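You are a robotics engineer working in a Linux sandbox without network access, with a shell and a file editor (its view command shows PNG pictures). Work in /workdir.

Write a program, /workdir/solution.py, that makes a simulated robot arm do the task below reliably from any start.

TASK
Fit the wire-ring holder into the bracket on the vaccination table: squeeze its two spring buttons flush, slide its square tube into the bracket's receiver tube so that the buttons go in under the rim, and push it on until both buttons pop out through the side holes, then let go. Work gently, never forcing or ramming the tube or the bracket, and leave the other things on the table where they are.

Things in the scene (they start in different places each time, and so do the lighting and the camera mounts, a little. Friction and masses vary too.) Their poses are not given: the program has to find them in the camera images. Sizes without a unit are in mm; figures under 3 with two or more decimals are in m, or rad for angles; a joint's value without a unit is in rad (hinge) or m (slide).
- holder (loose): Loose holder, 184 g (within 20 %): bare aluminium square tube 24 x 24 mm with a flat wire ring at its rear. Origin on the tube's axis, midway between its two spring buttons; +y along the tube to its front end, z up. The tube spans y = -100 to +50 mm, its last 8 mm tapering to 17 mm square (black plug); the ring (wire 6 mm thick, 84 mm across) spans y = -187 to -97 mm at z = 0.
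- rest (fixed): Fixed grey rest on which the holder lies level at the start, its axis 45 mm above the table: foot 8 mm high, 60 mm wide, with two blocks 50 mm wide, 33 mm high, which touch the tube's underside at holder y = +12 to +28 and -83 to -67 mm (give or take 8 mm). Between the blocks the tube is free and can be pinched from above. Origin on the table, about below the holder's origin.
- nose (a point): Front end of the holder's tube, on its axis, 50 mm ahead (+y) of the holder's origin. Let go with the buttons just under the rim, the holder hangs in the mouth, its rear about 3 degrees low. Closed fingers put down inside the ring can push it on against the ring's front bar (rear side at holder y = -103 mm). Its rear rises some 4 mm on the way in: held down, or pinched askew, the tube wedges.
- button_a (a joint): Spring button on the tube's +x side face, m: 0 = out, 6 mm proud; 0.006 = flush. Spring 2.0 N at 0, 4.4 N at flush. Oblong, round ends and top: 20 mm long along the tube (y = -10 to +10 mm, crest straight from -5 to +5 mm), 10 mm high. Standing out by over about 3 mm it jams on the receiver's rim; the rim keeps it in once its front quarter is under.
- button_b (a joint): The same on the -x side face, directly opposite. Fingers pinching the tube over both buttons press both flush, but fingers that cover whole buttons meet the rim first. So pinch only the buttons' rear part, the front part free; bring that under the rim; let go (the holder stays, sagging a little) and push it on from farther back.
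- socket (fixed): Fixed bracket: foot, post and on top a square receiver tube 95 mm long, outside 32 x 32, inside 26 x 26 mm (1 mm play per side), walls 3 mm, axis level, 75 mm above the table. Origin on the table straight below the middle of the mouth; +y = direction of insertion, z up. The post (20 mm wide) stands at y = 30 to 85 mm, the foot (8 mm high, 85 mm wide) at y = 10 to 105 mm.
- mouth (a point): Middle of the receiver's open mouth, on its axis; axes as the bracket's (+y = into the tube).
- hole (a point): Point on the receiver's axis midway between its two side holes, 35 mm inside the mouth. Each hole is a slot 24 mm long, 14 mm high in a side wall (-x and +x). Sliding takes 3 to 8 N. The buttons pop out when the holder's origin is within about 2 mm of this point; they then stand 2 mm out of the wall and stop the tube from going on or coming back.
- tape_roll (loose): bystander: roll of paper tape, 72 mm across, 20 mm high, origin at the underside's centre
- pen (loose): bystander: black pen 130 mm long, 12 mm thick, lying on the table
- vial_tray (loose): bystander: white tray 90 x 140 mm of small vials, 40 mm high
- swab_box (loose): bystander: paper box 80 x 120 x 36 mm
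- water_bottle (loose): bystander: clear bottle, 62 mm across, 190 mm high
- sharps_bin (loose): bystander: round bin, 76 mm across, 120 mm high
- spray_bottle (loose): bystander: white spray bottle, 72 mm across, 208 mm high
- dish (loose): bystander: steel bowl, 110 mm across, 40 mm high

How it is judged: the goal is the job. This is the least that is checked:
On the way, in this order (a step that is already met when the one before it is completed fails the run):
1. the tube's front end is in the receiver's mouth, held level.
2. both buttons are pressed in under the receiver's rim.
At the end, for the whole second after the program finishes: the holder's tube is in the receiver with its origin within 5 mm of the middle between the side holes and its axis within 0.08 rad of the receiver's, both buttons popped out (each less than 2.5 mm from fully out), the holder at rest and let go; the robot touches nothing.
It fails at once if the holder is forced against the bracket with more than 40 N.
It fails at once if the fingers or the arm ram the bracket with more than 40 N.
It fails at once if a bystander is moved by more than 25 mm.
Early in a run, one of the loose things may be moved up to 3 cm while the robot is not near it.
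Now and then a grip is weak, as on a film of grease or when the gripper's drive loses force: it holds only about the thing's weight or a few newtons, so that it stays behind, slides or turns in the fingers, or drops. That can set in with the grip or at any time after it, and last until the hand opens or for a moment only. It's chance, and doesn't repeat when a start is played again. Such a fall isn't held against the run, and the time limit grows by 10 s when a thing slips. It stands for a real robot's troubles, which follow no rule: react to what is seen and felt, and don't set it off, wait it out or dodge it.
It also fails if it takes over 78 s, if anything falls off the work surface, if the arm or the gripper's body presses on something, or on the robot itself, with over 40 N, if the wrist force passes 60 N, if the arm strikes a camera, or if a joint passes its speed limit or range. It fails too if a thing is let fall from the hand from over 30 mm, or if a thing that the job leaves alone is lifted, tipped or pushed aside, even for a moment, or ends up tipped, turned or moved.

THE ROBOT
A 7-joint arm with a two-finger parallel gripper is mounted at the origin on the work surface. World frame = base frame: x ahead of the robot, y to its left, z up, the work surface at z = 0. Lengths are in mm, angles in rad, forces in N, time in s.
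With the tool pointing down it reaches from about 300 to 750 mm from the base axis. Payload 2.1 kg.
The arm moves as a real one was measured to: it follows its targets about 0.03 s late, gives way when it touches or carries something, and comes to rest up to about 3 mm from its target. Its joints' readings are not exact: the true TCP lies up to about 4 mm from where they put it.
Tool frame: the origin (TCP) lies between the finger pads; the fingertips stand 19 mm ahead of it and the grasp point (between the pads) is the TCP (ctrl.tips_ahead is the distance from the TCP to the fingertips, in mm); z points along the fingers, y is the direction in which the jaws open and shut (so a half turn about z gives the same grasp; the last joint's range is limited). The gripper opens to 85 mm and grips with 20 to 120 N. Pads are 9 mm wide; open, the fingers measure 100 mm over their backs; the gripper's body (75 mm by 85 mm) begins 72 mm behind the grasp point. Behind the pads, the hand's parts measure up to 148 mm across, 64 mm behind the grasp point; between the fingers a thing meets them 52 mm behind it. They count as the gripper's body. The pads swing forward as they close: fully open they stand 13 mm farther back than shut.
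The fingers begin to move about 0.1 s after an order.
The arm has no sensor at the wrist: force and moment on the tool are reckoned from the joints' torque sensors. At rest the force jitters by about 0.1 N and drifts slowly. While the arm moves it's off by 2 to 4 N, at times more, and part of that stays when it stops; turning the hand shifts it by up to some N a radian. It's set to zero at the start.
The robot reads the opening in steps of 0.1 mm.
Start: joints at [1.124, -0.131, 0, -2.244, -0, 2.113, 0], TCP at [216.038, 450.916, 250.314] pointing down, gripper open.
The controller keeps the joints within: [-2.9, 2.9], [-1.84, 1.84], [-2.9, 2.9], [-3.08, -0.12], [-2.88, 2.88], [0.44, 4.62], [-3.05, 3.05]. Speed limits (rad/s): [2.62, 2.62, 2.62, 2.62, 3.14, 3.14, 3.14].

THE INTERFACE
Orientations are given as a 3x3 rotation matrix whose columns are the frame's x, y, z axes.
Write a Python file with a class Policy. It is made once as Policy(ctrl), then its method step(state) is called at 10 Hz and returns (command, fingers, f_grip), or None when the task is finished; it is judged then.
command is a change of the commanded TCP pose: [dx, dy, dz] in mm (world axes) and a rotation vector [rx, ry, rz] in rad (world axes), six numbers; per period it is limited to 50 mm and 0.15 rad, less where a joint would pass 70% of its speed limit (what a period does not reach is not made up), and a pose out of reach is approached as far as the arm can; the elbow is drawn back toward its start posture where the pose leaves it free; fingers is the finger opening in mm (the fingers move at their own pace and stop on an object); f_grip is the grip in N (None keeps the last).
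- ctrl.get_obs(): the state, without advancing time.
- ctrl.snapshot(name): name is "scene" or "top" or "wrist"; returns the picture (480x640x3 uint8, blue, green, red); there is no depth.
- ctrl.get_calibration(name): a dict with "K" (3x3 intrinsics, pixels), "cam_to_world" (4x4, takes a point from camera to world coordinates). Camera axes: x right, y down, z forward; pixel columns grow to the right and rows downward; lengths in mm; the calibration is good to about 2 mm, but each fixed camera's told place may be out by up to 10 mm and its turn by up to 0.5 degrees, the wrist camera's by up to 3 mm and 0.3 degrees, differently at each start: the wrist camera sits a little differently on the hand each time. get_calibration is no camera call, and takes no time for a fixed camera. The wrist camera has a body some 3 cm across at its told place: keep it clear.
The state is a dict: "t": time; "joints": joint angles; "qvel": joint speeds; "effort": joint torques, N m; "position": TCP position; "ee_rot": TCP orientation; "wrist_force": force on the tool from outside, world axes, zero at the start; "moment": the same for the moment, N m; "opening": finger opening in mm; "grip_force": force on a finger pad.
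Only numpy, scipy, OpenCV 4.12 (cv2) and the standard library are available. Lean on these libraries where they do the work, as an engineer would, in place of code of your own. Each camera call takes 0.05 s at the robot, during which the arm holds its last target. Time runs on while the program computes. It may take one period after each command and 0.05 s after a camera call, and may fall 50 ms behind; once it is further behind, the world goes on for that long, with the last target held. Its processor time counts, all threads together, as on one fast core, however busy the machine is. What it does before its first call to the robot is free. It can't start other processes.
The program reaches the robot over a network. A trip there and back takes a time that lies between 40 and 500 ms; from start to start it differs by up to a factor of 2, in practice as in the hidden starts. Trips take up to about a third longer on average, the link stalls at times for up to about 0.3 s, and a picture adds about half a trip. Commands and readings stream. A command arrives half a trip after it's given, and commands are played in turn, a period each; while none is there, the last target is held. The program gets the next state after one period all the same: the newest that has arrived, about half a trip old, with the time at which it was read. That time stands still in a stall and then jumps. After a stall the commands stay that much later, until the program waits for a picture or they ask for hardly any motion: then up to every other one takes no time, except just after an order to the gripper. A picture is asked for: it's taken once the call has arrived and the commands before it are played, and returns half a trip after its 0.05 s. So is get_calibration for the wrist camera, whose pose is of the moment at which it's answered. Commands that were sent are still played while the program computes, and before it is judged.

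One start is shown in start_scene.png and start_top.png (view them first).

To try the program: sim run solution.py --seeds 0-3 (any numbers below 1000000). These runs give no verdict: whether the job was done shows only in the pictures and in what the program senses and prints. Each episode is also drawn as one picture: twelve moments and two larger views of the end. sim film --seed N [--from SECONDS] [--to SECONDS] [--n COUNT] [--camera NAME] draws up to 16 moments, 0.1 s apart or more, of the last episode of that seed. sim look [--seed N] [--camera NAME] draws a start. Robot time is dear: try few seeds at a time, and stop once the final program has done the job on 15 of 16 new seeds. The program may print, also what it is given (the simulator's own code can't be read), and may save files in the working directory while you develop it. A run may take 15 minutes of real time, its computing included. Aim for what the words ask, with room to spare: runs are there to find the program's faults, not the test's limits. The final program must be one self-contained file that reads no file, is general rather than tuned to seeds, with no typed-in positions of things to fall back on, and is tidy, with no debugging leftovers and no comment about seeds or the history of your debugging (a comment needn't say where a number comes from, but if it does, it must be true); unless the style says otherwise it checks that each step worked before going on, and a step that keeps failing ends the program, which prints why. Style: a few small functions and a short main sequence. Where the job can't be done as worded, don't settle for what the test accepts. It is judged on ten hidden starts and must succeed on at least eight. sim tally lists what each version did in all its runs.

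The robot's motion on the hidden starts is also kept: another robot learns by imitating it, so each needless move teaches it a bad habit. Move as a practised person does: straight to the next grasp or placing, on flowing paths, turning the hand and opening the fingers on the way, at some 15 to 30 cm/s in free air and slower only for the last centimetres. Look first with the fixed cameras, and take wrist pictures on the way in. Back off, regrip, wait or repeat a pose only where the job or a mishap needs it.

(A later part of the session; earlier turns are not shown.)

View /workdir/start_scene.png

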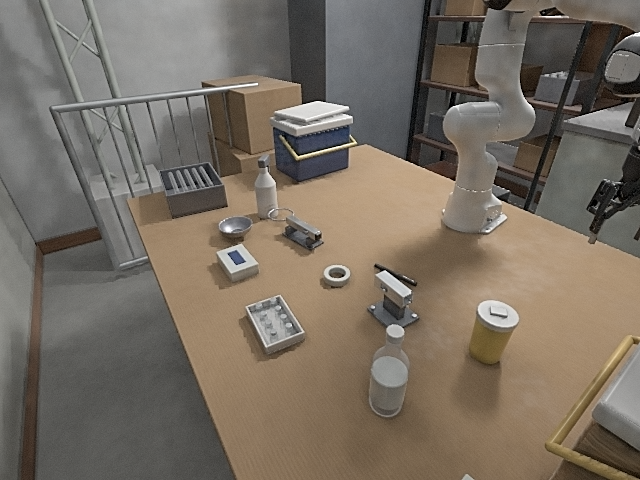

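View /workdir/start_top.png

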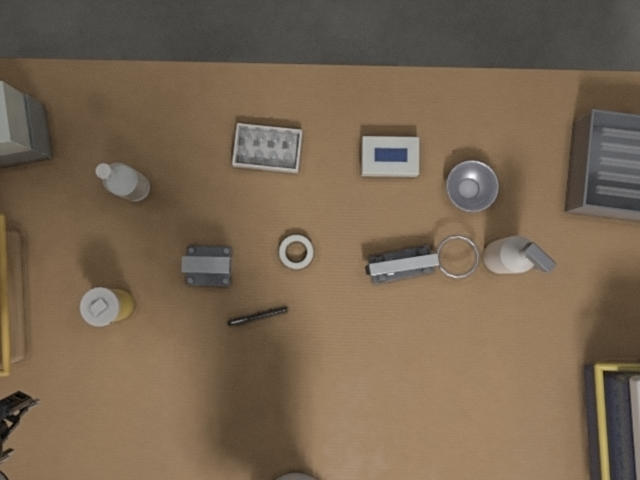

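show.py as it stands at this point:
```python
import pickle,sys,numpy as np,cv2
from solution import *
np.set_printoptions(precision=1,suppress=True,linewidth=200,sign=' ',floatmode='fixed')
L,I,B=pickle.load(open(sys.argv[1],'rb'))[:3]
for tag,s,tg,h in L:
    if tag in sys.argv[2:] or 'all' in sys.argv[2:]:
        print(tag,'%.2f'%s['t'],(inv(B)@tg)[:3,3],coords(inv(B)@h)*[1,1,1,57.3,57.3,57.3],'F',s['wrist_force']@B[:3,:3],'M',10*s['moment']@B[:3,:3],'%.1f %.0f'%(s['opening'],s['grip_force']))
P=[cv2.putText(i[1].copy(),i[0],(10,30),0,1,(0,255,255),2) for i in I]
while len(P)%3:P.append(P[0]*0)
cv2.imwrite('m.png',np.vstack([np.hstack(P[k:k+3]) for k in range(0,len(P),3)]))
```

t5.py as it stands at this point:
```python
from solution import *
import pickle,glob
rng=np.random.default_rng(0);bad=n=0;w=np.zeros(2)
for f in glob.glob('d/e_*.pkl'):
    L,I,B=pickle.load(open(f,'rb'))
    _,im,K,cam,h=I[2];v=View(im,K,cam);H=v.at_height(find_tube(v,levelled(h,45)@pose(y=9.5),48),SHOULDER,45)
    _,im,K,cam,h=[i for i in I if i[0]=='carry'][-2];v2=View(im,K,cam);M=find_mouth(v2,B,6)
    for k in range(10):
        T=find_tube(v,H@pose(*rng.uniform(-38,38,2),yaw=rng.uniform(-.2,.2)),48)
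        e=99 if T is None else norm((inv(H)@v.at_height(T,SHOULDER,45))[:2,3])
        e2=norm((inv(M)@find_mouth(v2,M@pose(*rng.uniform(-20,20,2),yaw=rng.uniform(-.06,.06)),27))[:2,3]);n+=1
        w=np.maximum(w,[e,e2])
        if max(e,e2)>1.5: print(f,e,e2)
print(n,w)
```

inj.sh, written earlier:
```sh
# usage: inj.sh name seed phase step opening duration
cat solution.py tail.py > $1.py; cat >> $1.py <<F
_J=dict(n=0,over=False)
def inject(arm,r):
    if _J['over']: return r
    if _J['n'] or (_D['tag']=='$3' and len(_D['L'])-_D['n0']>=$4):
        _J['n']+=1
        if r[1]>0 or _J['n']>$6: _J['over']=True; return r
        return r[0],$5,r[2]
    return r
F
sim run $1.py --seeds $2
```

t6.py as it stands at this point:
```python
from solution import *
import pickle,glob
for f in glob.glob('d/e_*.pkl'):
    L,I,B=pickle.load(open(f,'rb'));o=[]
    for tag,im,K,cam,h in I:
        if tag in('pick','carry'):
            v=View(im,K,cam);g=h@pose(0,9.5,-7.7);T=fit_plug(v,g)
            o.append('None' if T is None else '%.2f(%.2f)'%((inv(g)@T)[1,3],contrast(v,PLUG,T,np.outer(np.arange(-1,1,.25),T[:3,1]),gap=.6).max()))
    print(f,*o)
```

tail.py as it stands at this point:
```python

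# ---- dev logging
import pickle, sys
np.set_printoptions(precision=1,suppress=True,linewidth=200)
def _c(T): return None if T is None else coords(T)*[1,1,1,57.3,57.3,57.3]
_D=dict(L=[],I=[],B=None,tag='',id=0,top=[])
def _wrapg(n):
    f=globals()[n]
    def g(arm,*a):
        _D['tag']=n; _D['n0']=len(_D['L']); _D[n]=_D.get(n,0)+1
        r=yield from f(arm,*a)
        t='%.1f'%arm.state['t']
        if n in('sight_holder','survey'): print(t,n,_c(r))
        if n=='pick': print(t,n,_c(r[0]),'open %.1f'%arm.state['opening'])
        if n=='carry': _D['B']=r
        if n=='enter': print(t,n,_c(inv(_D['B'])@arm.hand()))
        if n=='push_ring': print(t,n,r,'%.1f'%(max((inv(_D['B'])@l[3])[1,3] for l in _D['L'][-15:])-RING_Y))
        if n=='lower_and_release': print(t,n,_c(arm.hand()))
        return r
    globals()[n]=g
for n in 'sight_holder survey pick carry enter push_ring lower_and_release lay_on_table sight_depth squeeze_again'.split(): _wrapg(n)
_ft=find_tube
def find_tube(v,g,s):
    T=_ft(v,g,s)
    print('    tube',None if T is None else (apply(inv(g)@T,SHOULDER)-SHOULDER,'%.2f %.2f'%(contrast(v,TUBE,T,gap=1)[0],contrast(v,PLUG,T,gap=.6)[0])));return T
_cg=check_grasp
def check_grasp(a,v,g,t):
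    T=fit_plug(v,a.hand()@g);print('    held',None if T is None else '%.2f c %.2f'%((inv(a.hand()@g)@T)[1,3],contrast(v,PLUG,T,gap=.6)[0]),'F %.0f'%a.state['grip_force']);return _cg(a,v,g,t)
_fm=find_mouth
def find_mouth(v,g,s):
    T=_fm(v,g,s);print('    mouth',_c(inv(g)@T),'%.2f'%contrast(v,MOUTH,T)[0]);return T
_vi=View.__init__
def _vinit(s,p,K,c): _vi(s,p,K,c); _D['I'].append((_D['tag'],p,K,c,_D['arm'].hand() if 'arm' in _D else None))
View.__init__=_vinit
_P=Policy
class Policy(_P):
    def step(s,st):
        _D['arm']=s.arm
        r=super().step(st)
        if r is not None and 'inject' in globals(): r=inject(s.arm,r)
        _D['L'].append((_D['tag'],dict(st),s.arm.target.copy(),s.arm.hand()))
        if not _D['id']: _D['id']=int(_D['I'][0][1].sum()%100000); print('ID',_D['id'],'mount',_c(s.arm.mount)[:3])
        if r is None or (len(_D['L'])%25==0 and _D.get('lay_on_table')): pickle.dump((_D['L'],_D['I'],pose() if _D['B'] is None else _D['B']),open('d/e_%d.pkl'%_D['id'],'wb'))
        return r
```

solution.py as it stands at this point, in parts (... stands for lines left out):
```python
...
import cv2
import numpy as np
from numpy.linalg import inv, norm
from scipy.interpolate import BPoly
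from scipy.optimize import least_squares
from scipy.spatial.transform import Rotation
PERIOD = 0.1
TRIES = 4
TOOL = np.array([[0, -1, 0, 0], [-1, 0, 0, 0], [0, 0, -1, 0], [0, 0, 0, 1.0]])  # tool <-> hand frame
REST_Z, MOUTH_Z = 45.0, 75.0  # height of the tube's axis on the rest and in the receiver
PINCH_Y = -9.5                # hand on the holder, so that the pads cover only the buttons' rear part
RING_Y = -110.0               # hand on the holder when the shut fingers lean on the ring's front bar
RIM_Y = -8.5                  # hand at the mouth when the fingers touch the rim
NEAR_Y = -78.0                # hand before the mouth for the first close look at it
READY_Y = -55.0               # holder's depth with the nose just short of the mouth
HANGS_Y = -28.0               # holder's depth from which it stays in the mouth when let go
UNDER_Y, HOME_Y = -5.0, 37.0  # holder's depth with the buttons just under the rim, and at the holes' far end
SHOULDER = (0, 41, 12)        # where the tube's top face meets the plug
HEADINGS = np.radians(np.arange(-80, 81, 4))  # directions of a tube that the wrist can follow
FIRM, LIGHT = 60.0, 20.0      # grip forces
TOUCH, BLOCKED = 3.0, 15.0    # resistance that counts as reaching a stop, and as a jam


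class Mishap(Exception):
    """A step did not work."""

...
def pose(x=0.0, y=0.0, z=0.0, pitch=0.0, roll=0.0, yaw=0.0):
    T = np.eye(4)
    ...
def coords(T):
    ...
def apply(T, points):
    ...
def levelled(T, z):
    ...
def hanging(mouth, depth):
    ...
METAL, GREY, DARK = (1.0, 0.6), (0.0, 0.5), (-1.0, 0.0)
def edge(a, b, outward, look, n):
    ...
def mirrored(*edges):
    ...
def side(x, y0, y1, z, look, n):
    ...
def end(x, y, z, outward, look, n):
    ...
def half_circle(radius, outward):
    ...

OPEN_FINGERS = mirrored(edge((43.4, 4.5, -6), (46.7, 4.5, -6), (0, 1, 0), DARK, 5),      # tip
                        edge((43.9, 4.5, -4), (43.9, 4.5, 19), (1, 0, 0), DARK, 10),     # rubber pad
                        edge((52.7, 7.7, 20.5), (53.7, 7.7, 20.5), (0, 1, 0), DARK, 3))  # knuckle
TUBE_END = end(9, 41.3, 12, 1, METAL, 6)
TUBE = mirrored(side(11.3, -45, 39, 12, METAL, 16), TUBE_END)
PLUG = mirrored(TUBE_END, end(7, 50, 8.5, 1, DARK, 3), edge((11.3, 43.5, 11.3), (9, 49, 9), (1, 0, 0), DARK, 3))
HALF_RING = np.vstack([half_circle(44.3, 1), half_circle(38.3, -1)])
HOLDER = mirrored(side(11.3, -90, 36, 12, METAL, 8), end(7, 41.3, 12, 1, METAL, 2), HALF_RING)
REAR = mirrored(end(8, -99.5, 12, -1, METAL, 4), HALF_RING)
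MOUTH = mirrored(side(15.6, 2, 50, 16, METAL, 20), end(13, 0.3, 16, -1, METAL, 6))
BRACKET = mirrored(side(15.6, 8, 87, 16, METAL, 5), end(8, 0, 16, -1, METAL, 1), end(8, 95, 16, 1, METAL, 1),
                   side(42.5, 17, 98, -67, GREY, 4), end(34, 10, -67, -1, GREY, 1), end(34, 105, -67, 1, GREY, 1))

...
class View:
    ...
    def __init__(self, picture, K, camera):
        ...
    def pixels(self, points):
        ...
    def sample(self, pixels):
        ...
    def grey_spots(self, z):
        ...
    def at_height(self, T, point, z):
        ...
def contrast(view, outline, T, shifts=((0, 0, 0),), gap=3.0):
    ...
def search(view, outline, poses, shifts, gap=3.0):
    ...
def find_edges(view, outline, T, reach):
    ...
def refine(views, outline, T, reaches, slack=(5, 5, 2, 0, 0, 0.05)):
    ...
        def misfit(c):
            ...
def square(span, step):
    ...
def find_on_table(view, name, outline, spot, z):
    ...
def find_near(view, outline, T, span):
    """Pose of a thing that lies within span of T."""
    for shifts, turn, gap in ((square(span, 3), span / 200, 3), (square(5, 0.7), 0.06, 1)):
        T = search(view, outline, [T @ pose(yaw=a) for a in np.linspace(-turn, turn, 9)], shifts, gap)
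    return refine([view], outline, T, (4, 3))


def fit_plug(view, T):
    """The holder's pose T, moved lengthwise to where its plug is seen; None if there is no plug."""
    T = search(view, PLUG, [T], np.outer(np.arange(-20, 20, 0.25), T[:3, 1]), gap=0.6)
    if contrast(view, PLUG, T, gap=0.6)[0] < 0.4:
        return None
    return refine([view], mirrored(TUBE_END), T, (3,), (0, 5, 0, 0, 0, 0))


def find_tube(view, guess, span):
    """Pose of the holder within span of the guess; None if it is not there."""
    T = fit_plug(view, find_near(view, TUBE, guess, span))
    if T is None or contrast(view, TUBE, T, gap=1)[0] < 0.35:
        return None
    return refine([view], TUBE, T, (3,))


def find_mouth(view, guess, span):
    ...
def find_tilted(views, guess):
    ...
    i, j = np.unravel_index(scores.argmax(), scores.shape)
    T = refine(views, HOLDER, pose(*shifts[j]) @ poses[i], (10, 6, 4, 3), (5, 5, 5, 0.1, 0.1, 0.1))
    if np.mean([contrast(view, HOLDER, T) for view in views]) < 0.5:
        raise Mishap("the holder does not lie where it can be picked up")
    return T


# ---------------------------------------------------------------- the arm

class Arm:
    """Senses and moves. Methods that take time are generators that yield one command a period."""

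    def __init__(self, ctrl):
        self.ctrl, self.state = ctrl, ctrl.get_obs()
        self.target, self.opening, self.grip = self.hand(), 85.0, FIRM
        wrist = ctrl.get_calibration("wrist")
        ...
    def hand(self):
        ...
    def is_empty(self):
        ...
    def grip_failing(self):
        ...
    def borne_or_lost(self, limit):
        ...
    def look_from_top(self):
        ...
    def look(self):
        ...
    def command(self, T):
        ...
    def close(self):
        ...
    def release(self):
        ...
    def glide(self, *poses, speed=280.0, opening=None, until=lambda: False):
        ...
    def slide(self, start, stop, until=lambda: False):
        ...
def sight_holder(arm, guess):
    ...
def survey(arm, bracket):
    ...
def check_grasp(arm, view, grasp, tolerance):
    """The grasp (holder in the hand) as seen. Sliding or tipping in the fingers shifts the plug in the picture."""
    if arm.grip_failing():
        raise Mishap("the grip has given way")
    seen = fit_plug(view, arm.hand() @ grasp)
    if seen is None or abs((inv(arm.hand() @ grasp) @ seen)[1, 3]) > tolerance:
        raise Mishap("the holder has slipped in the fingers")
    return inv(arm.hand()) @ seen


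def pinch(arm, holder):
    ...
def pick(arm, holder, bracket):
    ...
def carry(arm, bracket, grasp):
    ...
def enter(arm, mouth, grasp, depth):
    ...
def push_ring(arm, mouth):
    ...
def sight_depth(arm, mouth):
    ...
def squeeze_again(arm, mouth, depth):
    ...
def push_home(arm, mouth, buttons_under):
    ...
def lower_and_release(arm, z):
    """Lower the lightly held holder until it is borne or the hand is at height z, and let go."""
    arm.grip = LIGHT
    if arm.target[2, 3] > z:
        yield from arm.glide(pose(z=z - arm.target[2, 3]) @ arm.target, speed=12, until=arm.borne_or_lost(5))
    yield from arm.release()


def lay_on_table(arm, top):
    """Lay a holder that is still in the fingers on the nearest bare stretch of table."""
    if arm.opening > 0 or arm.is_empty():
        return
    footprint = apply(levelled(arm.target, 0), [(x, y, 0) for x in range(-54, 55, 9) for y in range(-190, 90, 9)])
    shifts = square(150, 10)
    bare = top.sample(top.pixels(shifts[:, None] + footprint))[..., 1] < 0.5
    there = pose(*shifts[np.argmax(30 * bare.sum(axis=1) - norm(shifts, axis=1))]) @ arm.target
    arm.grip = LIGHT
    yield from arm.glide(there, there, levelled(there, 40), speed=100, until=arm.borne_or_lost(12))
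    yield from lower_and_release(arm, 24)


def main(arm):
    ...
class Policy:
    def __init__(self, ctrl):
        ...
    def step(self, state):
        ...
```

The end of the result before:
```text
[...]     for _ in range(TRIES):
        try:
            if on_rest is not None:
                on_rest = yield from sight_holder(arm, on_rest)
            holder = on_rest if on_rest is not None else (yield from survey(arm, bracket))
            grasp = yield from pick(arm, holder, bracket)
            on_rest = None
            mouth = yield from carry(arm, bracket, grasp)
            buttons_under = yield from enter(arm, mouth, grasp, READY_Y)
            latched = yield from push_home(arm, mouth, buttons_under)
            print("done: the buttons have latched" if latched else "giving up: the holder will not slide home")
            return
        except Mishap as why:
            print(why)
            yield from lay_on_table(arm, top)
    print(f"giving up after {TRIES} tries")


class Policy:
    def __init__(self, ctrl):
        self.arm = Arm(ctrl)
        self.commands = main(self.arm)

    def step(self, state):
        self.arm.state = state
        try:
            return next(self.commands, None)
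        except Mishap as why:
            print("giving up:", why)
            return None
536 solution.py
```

```bash
cd /workdir; sed -i 's/_c(r\[0\])/_c(r)/' tail.py ic.py
sh inj.sh ib 24 enter 1 29 12
sim run ic.py --seeds 27;python3 -c "
import cv2,glob,numpy as np
cv2.imwrite('m2.png',np.hstack([cv2.resize(cv2.imread(f),None,fx=4,fy=4,interpolation=2) for f in sorted(glob.glob('d/end*'))]))"
```

View /workdir/m2.png

```text
seed 24: ran (43.02 s, 1.53 s of it while the program computed)
  peaks (forces smoothed over 0.04 s; joint_speed as a share of its limit): {'wrist_N': 24.8, 'joint_speed': 0.38}
  printed:
    ID 82604 mount [-17.1  66.8 153.3]
        tube (array([  5.7, -11.7,   0.1]), '1.00 0.80')
    4.3 sight_holder [ 526.9 -149.3   45.     0.     0.   -16.6]
        held 0.29 c 1.00 F 61
    6.5 pick [-0.   9.1 -7.8 -0.   0.  -0. ] open 21.4
        held 0.03 c 0.92 F 61
        mouth [  3.9 -12.9   0.    0.    0.    0.1] 1.00
        held 0.03 c 0.97 F 61
        mouth [ 0.2 -0.9  0.   0.   0.  -0.2] 1.00
    the tube has not gone into the mouth
    11.2 lower_and_release [504.   46.2  84.4  -0.1   0.    0.5]
        tube None
    16.9 survey [525.4  78.7  12.2   0.    1.6  -3. ]
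        held 0.07 c 0.82 F 60
    18.9 pick [  0.    9.3 -12.2  -0.1   0.    0. ] open 21.1
        held 7.47 c 0.54 F 60
    the holder has slipped in the fingers
    24.4 lower_and_release [402.2  -0.2  28.7  -0.1  -0.4   0.3]
        tube (array([-0.2,  0.8,  4.4]), '0.98 0.72')
    30.0 survey [402.   10.2  13.6   1.    0.2   1.3]
        held -0.04 c 0.86 F 60
    32.1 pick [  0.    9.5 -15.8  -0.    0.   -0. ] open 20.7
        held 0.01 c 0.70 F 60
        mouth [  3.9 -12.7   0.    0.    0.    0.1] 1.00
        held 0.01 c 0.94 F 60
        mouth [-0.  -1.3  0.   0.   0.  -0. ] 1.00
    37.3 enter [ 0.1 -7.3 16.8 -0.2 -0.1  0. ]
    41.6 push_ring True 38.2
    done: the buttons have latched
seed 24 drawn, picture: /workdir/pics/film_33_24.png
1 run
seed 27: ran (20.24 s, 0.53 s of it while the program computed)
  peaks (forces smoothed over 0.04 s; joint_speed as a share of its limit): {'wrist_N': 4.74, 'joint_speed': 0.39}
  printed:
    ID 54495 mount [-21.5  68.8 153. ]
        tube (array([-11.6,   0.1,   6.6]), '0.91 1.00')
    4.4 sight_holder [ 558.6 -125.1   45.     0.     0.   -14. ]
        held 1.21 c 1.00 F 61
    6.6 pick [ 0.  10.  -7.4  0.   0.   0. ] open 21.5
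        held -0.00 c 1.00 F 61
        mouth [-9.7  0.4  0.   0.   0.   0.6] 0.93
        held -0.01 c 1.00 F 61
        mouth [-0.2  1.3  0.   0.   0.  -0.6] 1.00
    11.8 enter [ 0.1 -9.3  8.1 -0.1 -0.1 -0.1]
    16.1 push_ring True 37.3
    done: the buttons have latched
seed 27 drawn, picture: /workdir/pics/film_34_27.png
1 run
```

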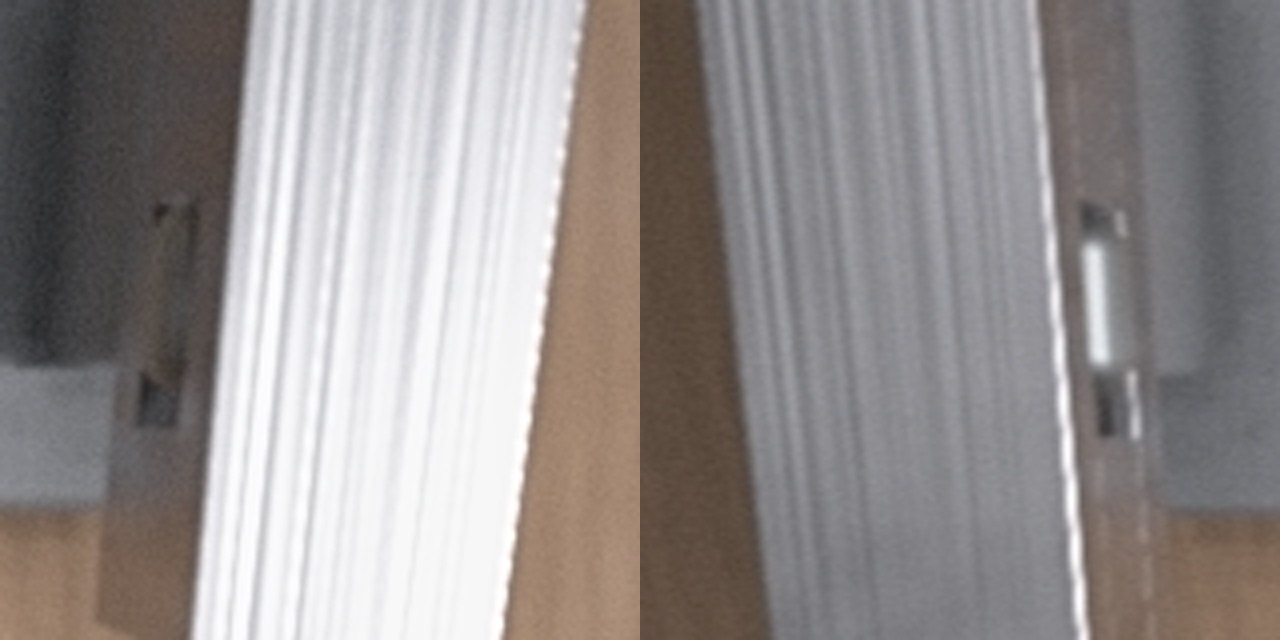

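```bash
cd /workdir; python3 show.py d/e_82604.pkl pick carry lay_on_table lower_and_release | awk '($2>17.3&&$2<24.6)||($2>30.5&&$2<32)' | awk 'NR%2' | sed 's/M \[.*\] / /' | cut -c1-150;  python3 -c "
import pickle,cv2,numpy as np
L,I,B=pickle.load(open('d/e_82604.pkl','rb'));P=[I[k][1] for k in (1,6,10,11,12,15)]
cv2.imwrite('m.png',np.vstack([np.hstack(P[:3]),np.hstack(P[3:])]))"
```

View /workdir/m.png

```text
pick 17.31 [  1.9 -54.0 -45.8] [  0.8 -53.7 -17.7   0.2   1.9  -3.4] F [ 2.3  0.5  1.2]  55.1 0
pick 17.51 [  1.8 -54.0 -52.0] [ -0.1 -53.8 -44.8   0.2   2.0  -3.5] F [ 3.0  0.7 -0.7]  55.1 0
pick 17.70 [  1.8 -54.0 -52.0] [  0.2 -53.8 -52.9   0.2   1.8  -3.5] F [ 3.5  0.5 -0.5]  55.1 0
pick 17.89 [  1.8 -54.0 -52.0] [  0.7 -53.8 -52.5   0.2   1.8  -3.5] F [ 3.8  0.8 -0.6]  44.2 0
pick 18.10 [  1.8 -54.0 -49.7] [  1.7 -53.7 -50.6   0.1   1.6  -3.5] F [ 4.2  1.4 -1.4]  21.1 60
pick 18.31 [  1.8 -55.5 -34.1] [  1.5 -53.7 -50.7   0.1   1.6  -3.4] F [ 4.5  1.7 -1.1]  21.1 61
pick 18.50 [  1.8 -63.9 -32.0] [  2.2 -54.4 -41.1   0.1   1.6  -3.5] F [ 4.2  1.1 -3.2]  21.1 60
carry 18.71 [  0.2 -64.7 -31.8] [  0.2 -64.7 -33.5  -0.1   1.8  -3.5] F [ 5.0 -1.0 -1.1]  21.1 60
carry 19.11 [  0.1 -64.6 -12.4] [  0.5 -64.4 -32.8  -0.1   1.7  -3.5] F [ 3.7  0.6 -1.5]  21.1 60
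carry 19.30 [ -0.7 -64.5  23.3] [  2.9 -64.2 -20.2  -0.0   1.2  -3.5] F [ 3.7 -1.0 -3.1]  21.1 60
carry 19.51 [ -3.3 -64.0  41.0] [  2.4 -64.3  20.1   0.0   0.3  -3.0] F [ 3.6 -0.1 -1.7]  21.1 60
carry 19.69 [ -3.9 -63.9  40.0] [ -0.8 -63.7  41.9   0.1  -0.1  -1.3] F [ 4.6 -0.7 -0.8]  21.1 60
lay_on_table 20.12 [ -7.6 -65.3  40.4] [ -4.0 -63.5  40.4   0.1   0.0  -0.2] F [ 3.4  0.5 -1.8]  21.1 60
lay_on_table 20.32 [-21.1 -71.9  40.4] [ -5.4 -63.9  40.0   0.0   0.1  -0.2] F [ 4.0  0.5 -1.2]  21.1 60
lay_on_table 20.52 [-38.2 -80.3  40.3] [-17.9 -70.3  40.1  -0.0   0.2  -0.2] F [ 4.7  0.8 -1.9]  21.1 60
lay_on_table 20.73 [-55.2 -88.7  40.1] [-35.6 -79.1  40.4  -0.1   0.2  -0.2] F [ 3.8  1.0 -2.4]  21.1 60
lay_on_table 20.93 [-72.2 -97.0  39.3] [-51.6 -86.9  39.9  -0.1   0.2  -0.2] F [ 4.5  1.0 -2.0]  21.1 60
lay_on_table 21.12 [ -89.2 -105.4   37.6] [-68.3 -95.0  39.6  -0.0   0.2  -0.2] F [ 3.6  1.1 -2.3]  21.1 60
lay_on_table 21.12 [-105.7 -113.5   33.0] [-68.3 -95.0  39.6  -0.0   0.2  -0.2] F [ 3.6  1.1 -2.3]  21.1 60
lay_on_table 21.51 [-118.6 -119.8   21.1] [ -85.2 -102.8   37.9    0.0    0.2   -0.2] F [ 6.4  0.7 -0.9]  21.1 60
lay_on_table 21.72 [-123.4 -122.1    3.0] [-105.4 -112.8   33.5    0.2    0.2   -0.2] F [ 2.4  0.3 -1.8]  21.1 60
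lay_on_table 21.92 [-124.4 -122.6  -16.0] [-118.8 -118.3   22.8    0.1    0.2   -0.2] F [ 3.3  0.2 -1.3]  21.1 60
lay_on_table 22.12 [-124.5 -122.7  -31.0] [-124.4 -121.1    3.8    0.1    0.1   -0.2] F [ 4.3  2.0 -1.4]  21.1 60
lay_on_table 22.32 [-124.5 -122.7  -35.0] [-124.8 -122.0  -15.5   -0.0    0.1   -0.1] F [ 3.6  0.6 -0.9]  21.1 60
lower_and_release 22.52 [-124.5 -122.7  -35.5] [-124.9 -122.6  -31.0   -0.1    0.1   -0.1] F [ 3.4  1.0 -2.6]  21.1 60
lower_and_release 22.72 [-124.5 -122.7  -37.3] [-124.7 -122.5  -34.7   -0.1    0.0   -0.1] F [ 3.8  1.1 -2.3]  21.1 60
lower_and_release 22.93 [-124.5 -122.7  -39.6] [-124.7 -122.5  -34.7   -0.1    0.0   -0.1] F [ 3.7  1.2 -2.5]  21.1 60
lower_and_release 23.12 [-124.5 -122.7  -41.9] [-124.7 -122.5  -35.8   -0.1    0.0   -0.1] F [ 4.2  1.0 -1.7]  21.1 60
lower_and_release 23.32 [-124.5 -122.7  -44.1] [-124.9 -122.5  -38.7   -0.1    0.0   -0.1] F [ 4.2  0.8 -1.3]  21.1 60
lower_and_release 23.52 [-124.5 -122.7  -46.4] [-125.0 -122.5  -40.6   -0.1    0.0   -0.1] F [ 3.4  0.6 -0.7]  21.1 60
lower_and_release 23.72 [-124.5 -122.7  -48.7] [-125.1 -122.5  -43.1   -0.1    0.0   -0.1] F [ 4.6  0.7 -1.0]  21.1 60
lower_and_release 23.92 [-124.5 -122.7  -50.5] [-124.9 -122.5  -45.1   -0.1   -0.0   -0.1] F [ 4.1  1.2  1.3]  21.1 62
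lower_and_release 24.12 [-124.5 -122.7  -50.9] [-123.4 -122.5  -45.6   -0.1   -0.2   -0.1] F [ 4.4  1.2  3.5]  21.1 64
lower_and_release 24.32 [-124.5 -122.7  -50.9] [-122.0 -122.5  -46.2   -0.1   -0.4   -0.1] F [ 4.5  1.5  6.0]  21.1 65
pick 30.69 [-121.6 -121.8  -52.2] [-123.6 -122.2  -45.5    1.0    0.5    0.8] F [ 4.5 -0.6  0.2]  55.1 0
pick 30.88 [-121.6 -121.8  -52.2] [-121.5 -122.2  -49.3    1.0    0.2    0.8] F [ 3.8 -0.3  4.3]  55.1 2
pick 31.10 [-121.6 -121.8  -52.2] [-119.6 -122.2  -47.2    1.0   -0.1    0.8] F [  2.1   1.3  11.2]  41.6 6
pick 31.29 [-121.6 -121.8  -50.5] [-119.2 -121.9  -45.7    1.0   -0.1    0.8] F [  2.0   0.6  18.5]  20.7 67
pick 31.50 [-121.6 -121.8  -38.8] [-119.1 -121.9  -45.7    1.0   -0.1    0.8] F [  1.8   0.7  14.7]  20.7 67
pick 31.69 [-121.6 -121.8  -32.2] [-120.7 -121.8  -43.8    1.0    0.2    0.8] F [ 3.8  0.9 -2.6]  20.7 60
carry 31.90 [-123.0 -121.6  -30.2] [-123.0 -121.6  -32.3    1.1    0.5    0.8] F [ 4.1  0.7 -0.5]  20.7 60
```

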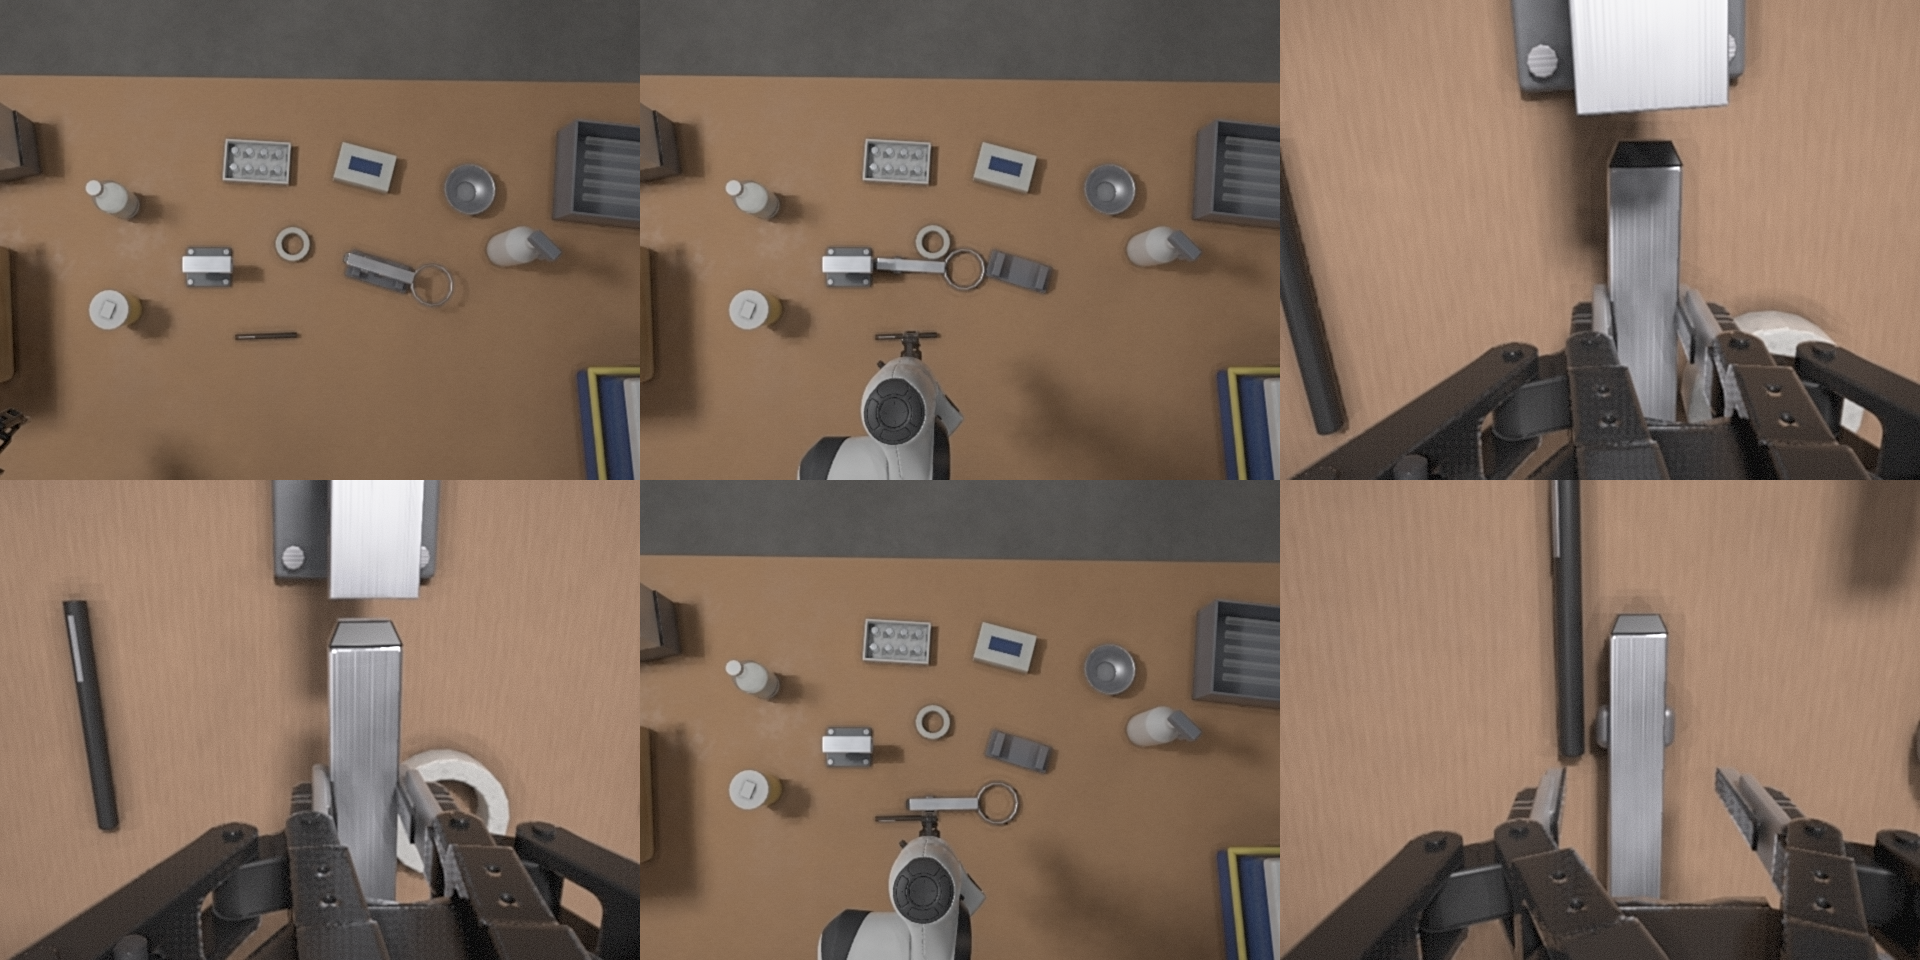

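```bash
cd /workdir; python3 - <<'E'
s=open('solution.py').read()
def rep(a,b):
    global s
    assert a in s,a
    s=s.replace(a,b)
def cut(a,b,new):
    global s
    i=s.index(a);j=s.index(b,i);s=s[:i]+new+s[j:]
cut('PLUG = ','HALF_RING =','''PLUG = mirrored(TUBE_END, side(11.3, 34, 39, 12, METAL, 3), end(7, 50, 8.5, 1, DARK, 3),
                edge((11.3, 43.5, 11.3), (9, 49, 9), (1, 0, 0), DARK, 3))
''')
cut('def fit_plug','def find_tube','''def fit_plug(view, T, span):
    """The holder's pose T, moved lengthwise by up to span to where its plug is seen; None if it is not."""
    shifts = np.outer(np.arange(-span, span, 0.25), T[:3, 1])
    best = search(view, PLUG, [T @ pose(x) for x in np.linspace(-1.2, 1.2, 7)], shifts, gap=0.6)
    if contrast(view, PLUG, best, gap=0.6)[0] < 0.45:
        return None
    return refine([view], mirrored(TUBE_END), T @ pose(y=(inv(T) @ best)[1, 3]), (3,), (0, 5, 0, 0, 0, 0))


''')
rep('find_near(view, TUBE, guess, span))','find_near(view, TUBE, guess, span), 20)')
rep('fit_plug(view, arm.hand() @ grasp)','fit_plug(view, arm.hand() @ grasp, 5)')
rep('''lightly held holder until it is borne or the hand is at height z, and let go."""
    arm.grip = LIGHT
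''','''holder until it is borne or the hand is at height z, and let go."""
''')
cut('    footprint = ','    yield from arm.glide(there','''    there = find_bare_spot(top, arm.target)
''')
rep('''

# ---------------------------------------------------------------- the arm''','''

def find_bare_spot(view, hand):
    """The hand's pose, moved to the nearest place where the holder and open fingers cover only table."""
    light, grey = cv2.split(view.features)
    taken = (grey > 0.4) | (light < cv2.blur(light, (21, 21)) - 0.3)
    taken = cv2.dilate(taken.astype(np.float32), np.ones((9, 9)))
    footprint = apply(levelled(hand, 0), [(x, y, 0) for x in range(-56, 57, 14) for y in range(-195, 90, 14)])
    shifts = square(200, 10)
    shifts = shifts[abs(norm(hand[:2, 3] + shifts[:, :2], axis=1) - 540) < 140]
    hits = cv2.remap(taken, view.pixels(shifts[:, None] + footprint).astype(np.float32), None, cv2.INTER_NEAREST)
    return pose(*shifts[np.argmin(100 * hits.sum(axis=1) + norm(shifts, axis=1))]) @ hand


# ---------------------------------------------------------------- the arm''')
open('solution.py','w').write(s)
E
sed -i 's/fit_plug(v,a.hand()@g)/fit_plug(v,a.hand()@g,5)/' tail.py
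cat > t6.py <<'E'
from solution import *
import pickle,glob
P=[]
for f in glob.glob('d/e_*.pkl'):
    L,I,B=pickle.load(open(f,'rb'));o=[]
    for tag,im,K,cam,h in I:
        v=View(im,K,cam)
        if tag=='sight_holder':
            T=find_tube(v,levelled(h,45)@pose(y=9.5),48);y=np.arange(-20,20,.25)
            S=np.max([contrast(v,PLUG,T@pose(x),np.outer(y,T[:3,1]),.6) for x in np.linspace(-1.2,1.2,7)],0)
            o.append('S %.2f/%.2f |'%(S[abs(y)<2].max(),S[abs(y)>2].max()))
        if tag in('pick','carry'):
            g=h@pose(0,9.5,-9);T=fit_plug(v,g,5)
            o.append('None' if T is None else '%.2f(%.2f)'%((inv(g)@T)[1,3],contrast(v,PLUG,T,square(1.2,.3),gap=.6).max()))
    print(f,*o)
    _,im,K,cam,_=I[1];v=View(im,K,cam);im=im.copy()
    for y,c in((-75,(0,255,0)),(-190,(255,0,0))):
        T=levelled(find_bare_spot(v,B@pose(y=y)),0)
        cv2.polylines(im,[v.pixels(apply(T,[(-45,-180,0),(45,-180,0),(35,60,0),(-35,60,0)])).astype(np.int32)],True,c)
    P.append(im[100:420,120:520])
cv2.imwrite('m.png',np.vstack([np.hstack(P[k:k+4]) for k in range(0,16,4)]))
E
python3 t6.py; python3 t5.py
```

View /workdir/m.png

```text
d/e_8806.pkl S 0.95/0.38 | -0.13(1.00) -0.20(1.00) -0.41(1.00) -0.16(1.00)
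d/e_76642.pkl S 0.94/0.34 | -1.05(0.96) -1.12(1.00) -1.11(1.00) -1.10(1.00)
d/e_81610.pkl S 0.99/0.35 | 0.12(0.99) -0.02(1.00) None 0.30(0.93) 0.29(0.99) 0.27(1.00) 0.27(1.00)
d/e_1848.pkl S 1.00/0.37 | -0.60(1.00) S 0.98/0.45 | 0.34(1.00) 0.34(0.99) 0.28(1.00) 0.31(1.00)
d/e_68838.pkl S 0.95/0.46 | -0.86(0.93) -0.93(0.93) S 0.95/0.45 | 0.59(0.95) 0.60(0.99) None 0.58(0.99) 0.50(1.00) 0.53(0.99) 0.53(1.00)
d/e_82604.pkl S 0.92/0.45 | -0.48(1.00) -0.45(0.94) -0.45(0.95) 0.16(0.97) 0.07(0.84) 0.72(0.90) 0.73(0.72) 0.73(0.85)
d/e_82676.pkl S 0.98/0.34 | 0.03(1.00) 0.02(1.00) -0.03(1.00) -0.03(1.00)
d/e_58507.pkl S 0.99/0.38 | -0.66(1.00) -0.69(1.00) -0.89(1.00) -0.91(1.00)
d/e_53343.pkl S 0.90/0.37 | -1.24(0.97) -1.24(0.96) -1.26(0.89) -1.26(0.85)
d/e_22613.pkl S 0.97/0.26 | -0.17(1.00) -0.17(1.00) -0.40(1.00) -0.40(1.00)
d/e_37913.pkl S 0.98/0.28 | -0.05(1.00) -0.09(1.00) -3.59(0.68) 0.84(0.89) 0.83(0.98) 0.84(1.00) 0.82(1.00)
d/e_46480.pkl S 0.97/0.46 | -0.21(0.97) S 0.99/0.43 |
d/e_68838.pkl 99 0.048263098389343825
Traceback (most recent call last):
  File "/workdir/t6.py", line 18, in <module>
    T=levelled(find_bare_spot(v,B@pose(y=y)),0)
               ~~~~~~~~~~~~~~^^^^^^^^^^^^^^^
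  File "/workdir/solution.py", line 263, in find_bare_spot
    hits = cv2.remap(taken, view.pixels(shifts[:, None] + footprint).astype(np.float32), None, cv2.INTER_NEAREST)
cv2.error: OpenCV(4.12.0) /io/opencv/modules/imgproc/src/imgwarp.cpp:1703: error: (-215:Assertion failed) !_map1.empty() in function 'remap'

Traceback (most recent call last):
  File "/workdir/t5.py", line 7, in <module>
    _,im,K,cam,h=[i for i in I if i[0]=='carry'][-2];v2=View(im,K,cam);M=find_mouth(v2,B,6)
                 ~~~~~~~~~~~~~~~~~~~~~~~~~~~~~~~^^^^
IndexError: list index out of range
```

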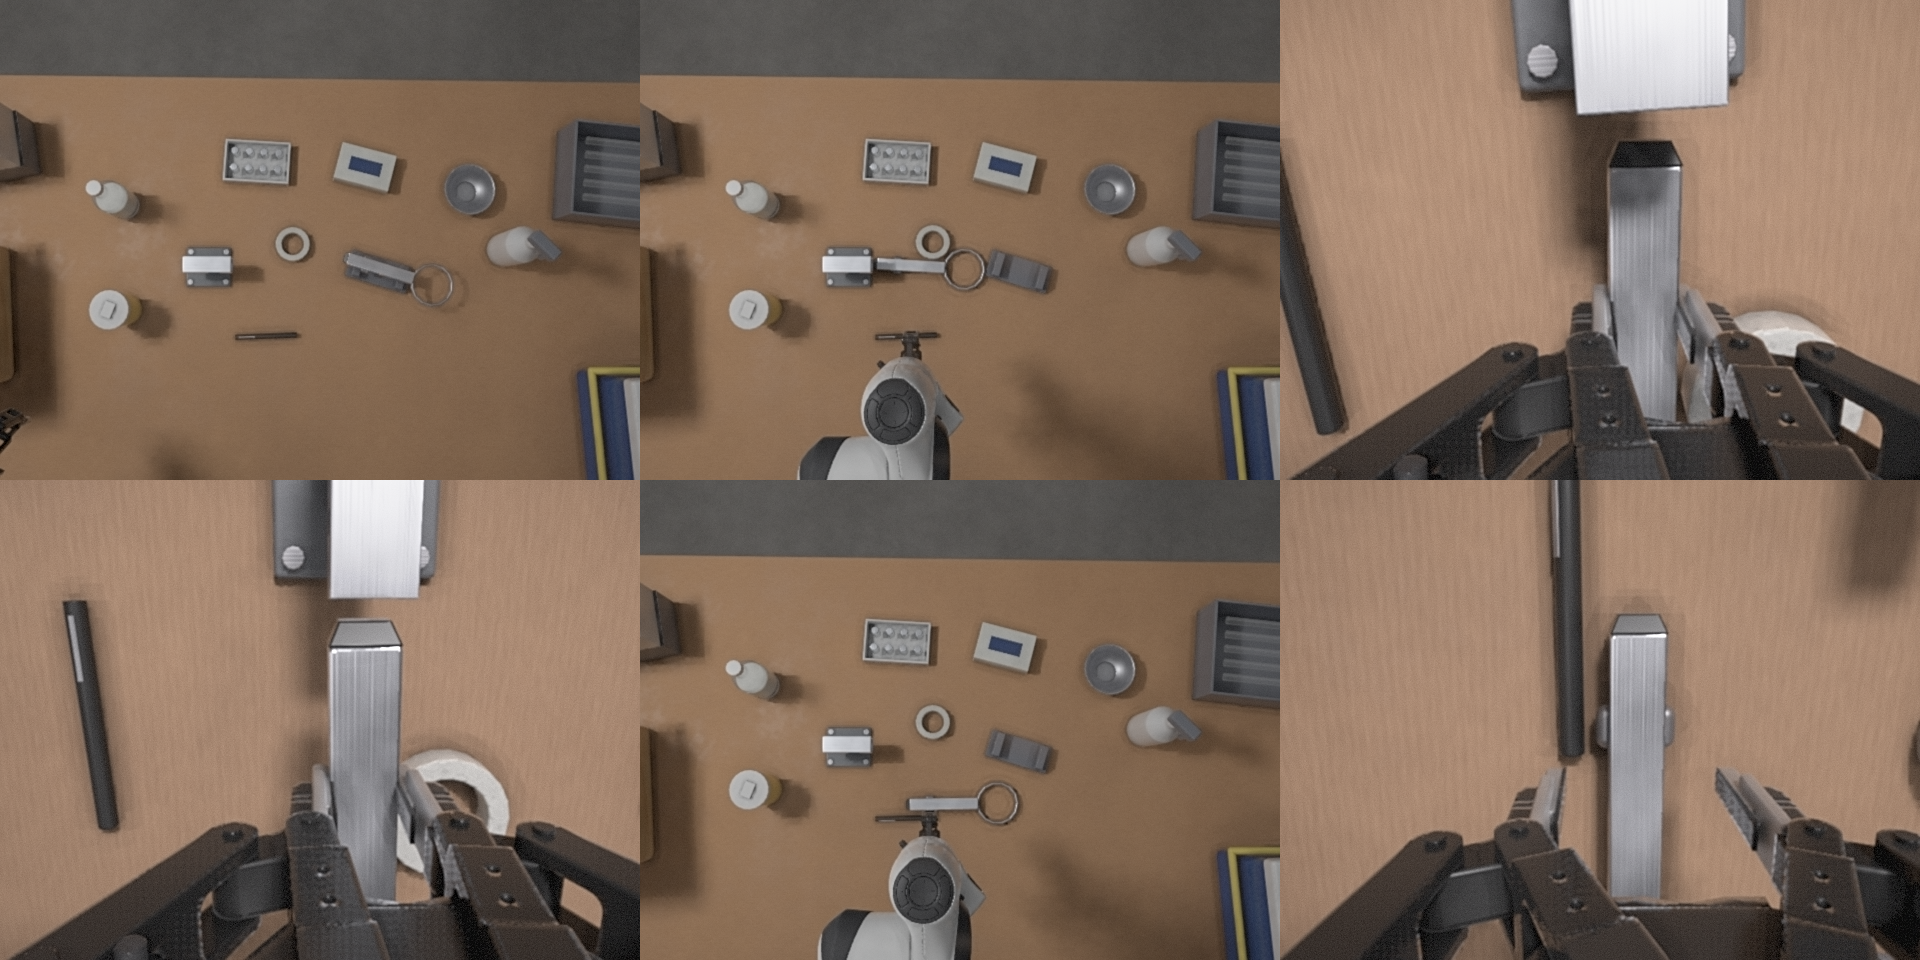

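```bash
cd /workdir; rm d/e_46480.pkl; sed -i 's/gap=0.6)\[0\] < 0.45/gap=0.6)[0] < 0.53/; s/find_near(view, TUBE, guess, span), 20)/find_near(view, TUBE, guess, span), span + 10)/' solution.py; python3 t6.py | tail -7; python3 t5.py
```

View /workdir/m.png

```text
d/e_45961.pkl S 1.00/0.45 | -0.44(1.00) -3.17(0.99) S 0.99/0.44 | 0.76(1.00) 0.74(1.00) 0.41(0.92) 0.42(1.00)
d/e_54495.pkl S 1.00/0.31 | 0.35(1.00) 0.34(1.00) 0.34(1.00)
d/e_54739.pkl S 1.00/0.25 | -0.35(1.00) -0.36(1.00) -0.39(1.00) -0.98(1.00)
d/e_57860.pkl S 0.95/0.33 | 0.90(0.98) 0.90(0.96) 0.66(1.00) 0.84(0.99)
d/e_32103.pkl S 0.98/0.41 | 0.15(1.00) 0.18(0.99) 0.11(1.00) 0.11(1.00)
d/e_86103.pkl S 0.95/0.47 | -0.57(0.99) 1.27(0.63) S 0.97/0.48 | 0.28(0.99) 0.09(0.99) 0.04(1.00) 0.04(0.94)
d/e_15713.pkl S 1.00/0.42 | -0.46(0.96) -0.49(0.95) -0.47(0.97) -0.51(0.95)
180 [0.04735962 1.47021374]
```

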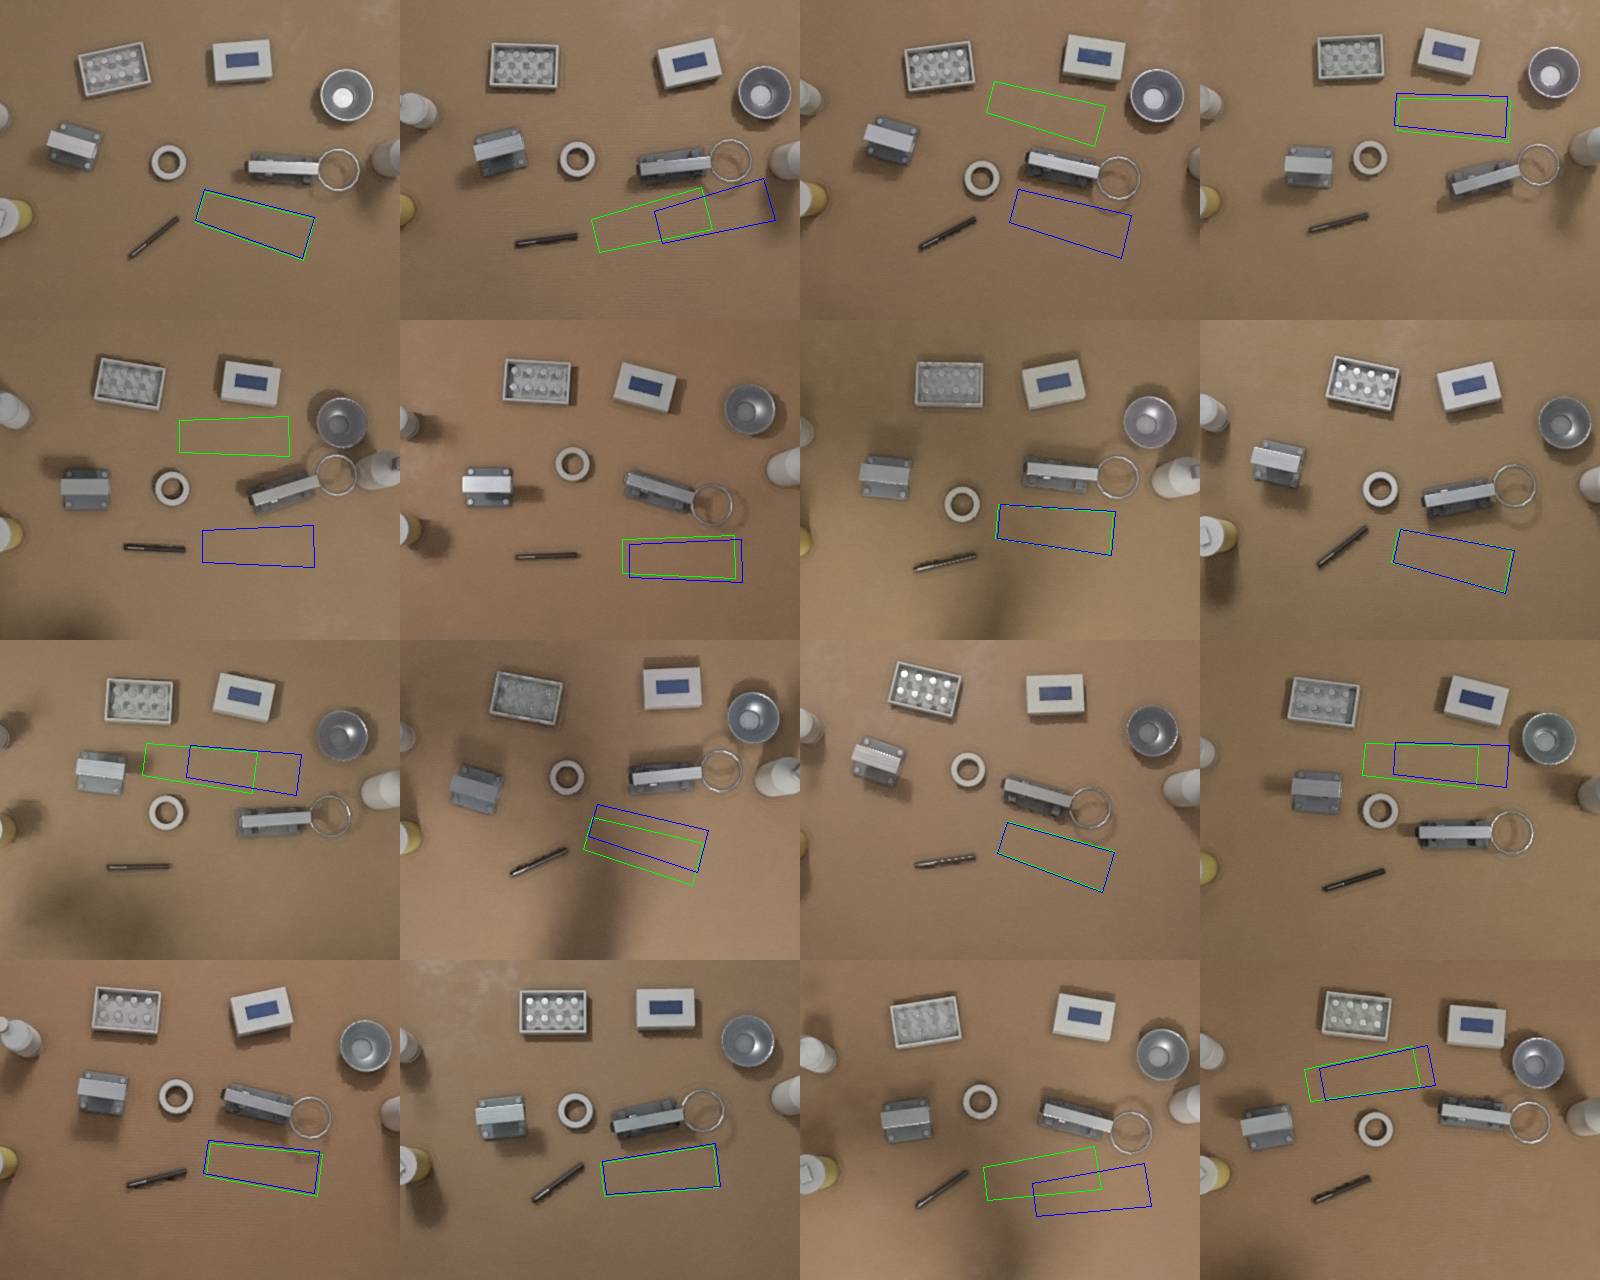

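```bash
cd /workdir; sed -i 's/^FIRM, LIGHT = 60.0, 20.0      # grip forces/FIRM, LIGHT = 60.0, 20.0      # gripper force for closing and for opening/' solution.py; sim run solution.py --seeds 1000-1007
```

```text
seed 1000: ran (18.43 s, 0.51 s of it while the program computed)
  peaks (forces smoothed over 0.04 s; joint_speed as a share of its limit): {'wrist_N': 6.67, 'joint_speed': 0.27}
  printed:
    done: the buttons have latched
seed 1001: ran (17.81 s, 0.53 s of it while the program computed)
  peaks (forces smoothed over 0.04 s; joint_speed as a share of its limit): {'wrist_N': 5.87, 'joint_speed': 0.33}
  printed:
    done: the buttons have latched
seed 1002: ran (17.57 s, 0.61 s of it while the program computed)
  peaks (forces smoothed over 0.04 s; joint_speed as a share of its limit): {'wrist_N': 5.71, 'joint_speed': 0.27}
  printed:
    done: the buttons have latched
seed 1003: ran (17.83 s, 0.51 s of it while the program computed)
  peaks (forces smoothed over 0.04 s; joint_speed as a share of its limit): {'wrist_N': 5.95, 'joint_speed': 0.26}
  printed:
    done: the buttons have latched
seed 1004: ran (17.31 s, 0.72 s of it while the program computed)
  peaks (forces smoothed over 0.04 s; joint_speed as a share of its limit): {'wrist_N': 5.8, 'joint_speed': 0.27}
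  printed:
    done: the buttons have latched
seed 1005: ran (18.17 s, 0.66 s of it while the program computed)
  peaks (forces smoothed over 0.04 s; joint_speed as a share of its limit): {'wrist_N': 6.66, 'joint_speed': 0.27}
  printed:
    done: the buttons have latched
seed 1006: ran (18.25 s, 0.61 s of it while the program computed)
  peaks (forces smoothed over 0.04 s; joint_speed as a share of its limit): {'wrist_N': 5.93, 'joint_speed': 0.29}
  printed:
    done: the buttons have latched
seed 1007: ran (17.4 s, 0.6 s of it while the program computed)
  peaks (forces smoothed over 0.04 s; joint_speed as a share of its limit): {'wrist_N': 6.82, 'joint_speed': 0.27}
  printed:
    done: the buttons have latched
seed 1000 drawn, picture: /workdir/pics/film_42_1000.png
seed 1001 drawn, picture: /workdir/pics/film_42_1001.png
seed 1002 drawn, picture: /workdir/pics/film_42_1002.png
seed 1003 drawn, picture: /workdir/pics/film_42_1003.png
seed 1004 drawn, picture: /workdir/pics/film_42_1004.png
seed 1005 drawn, picture: /workdir/pics/film_42_1005.png
seed 1006 drawn, picture: /workdir/pics/film_42_1006.png
seed 1007 drawn, picture: /workdir/pics/film_42_1007.png
8 run
```

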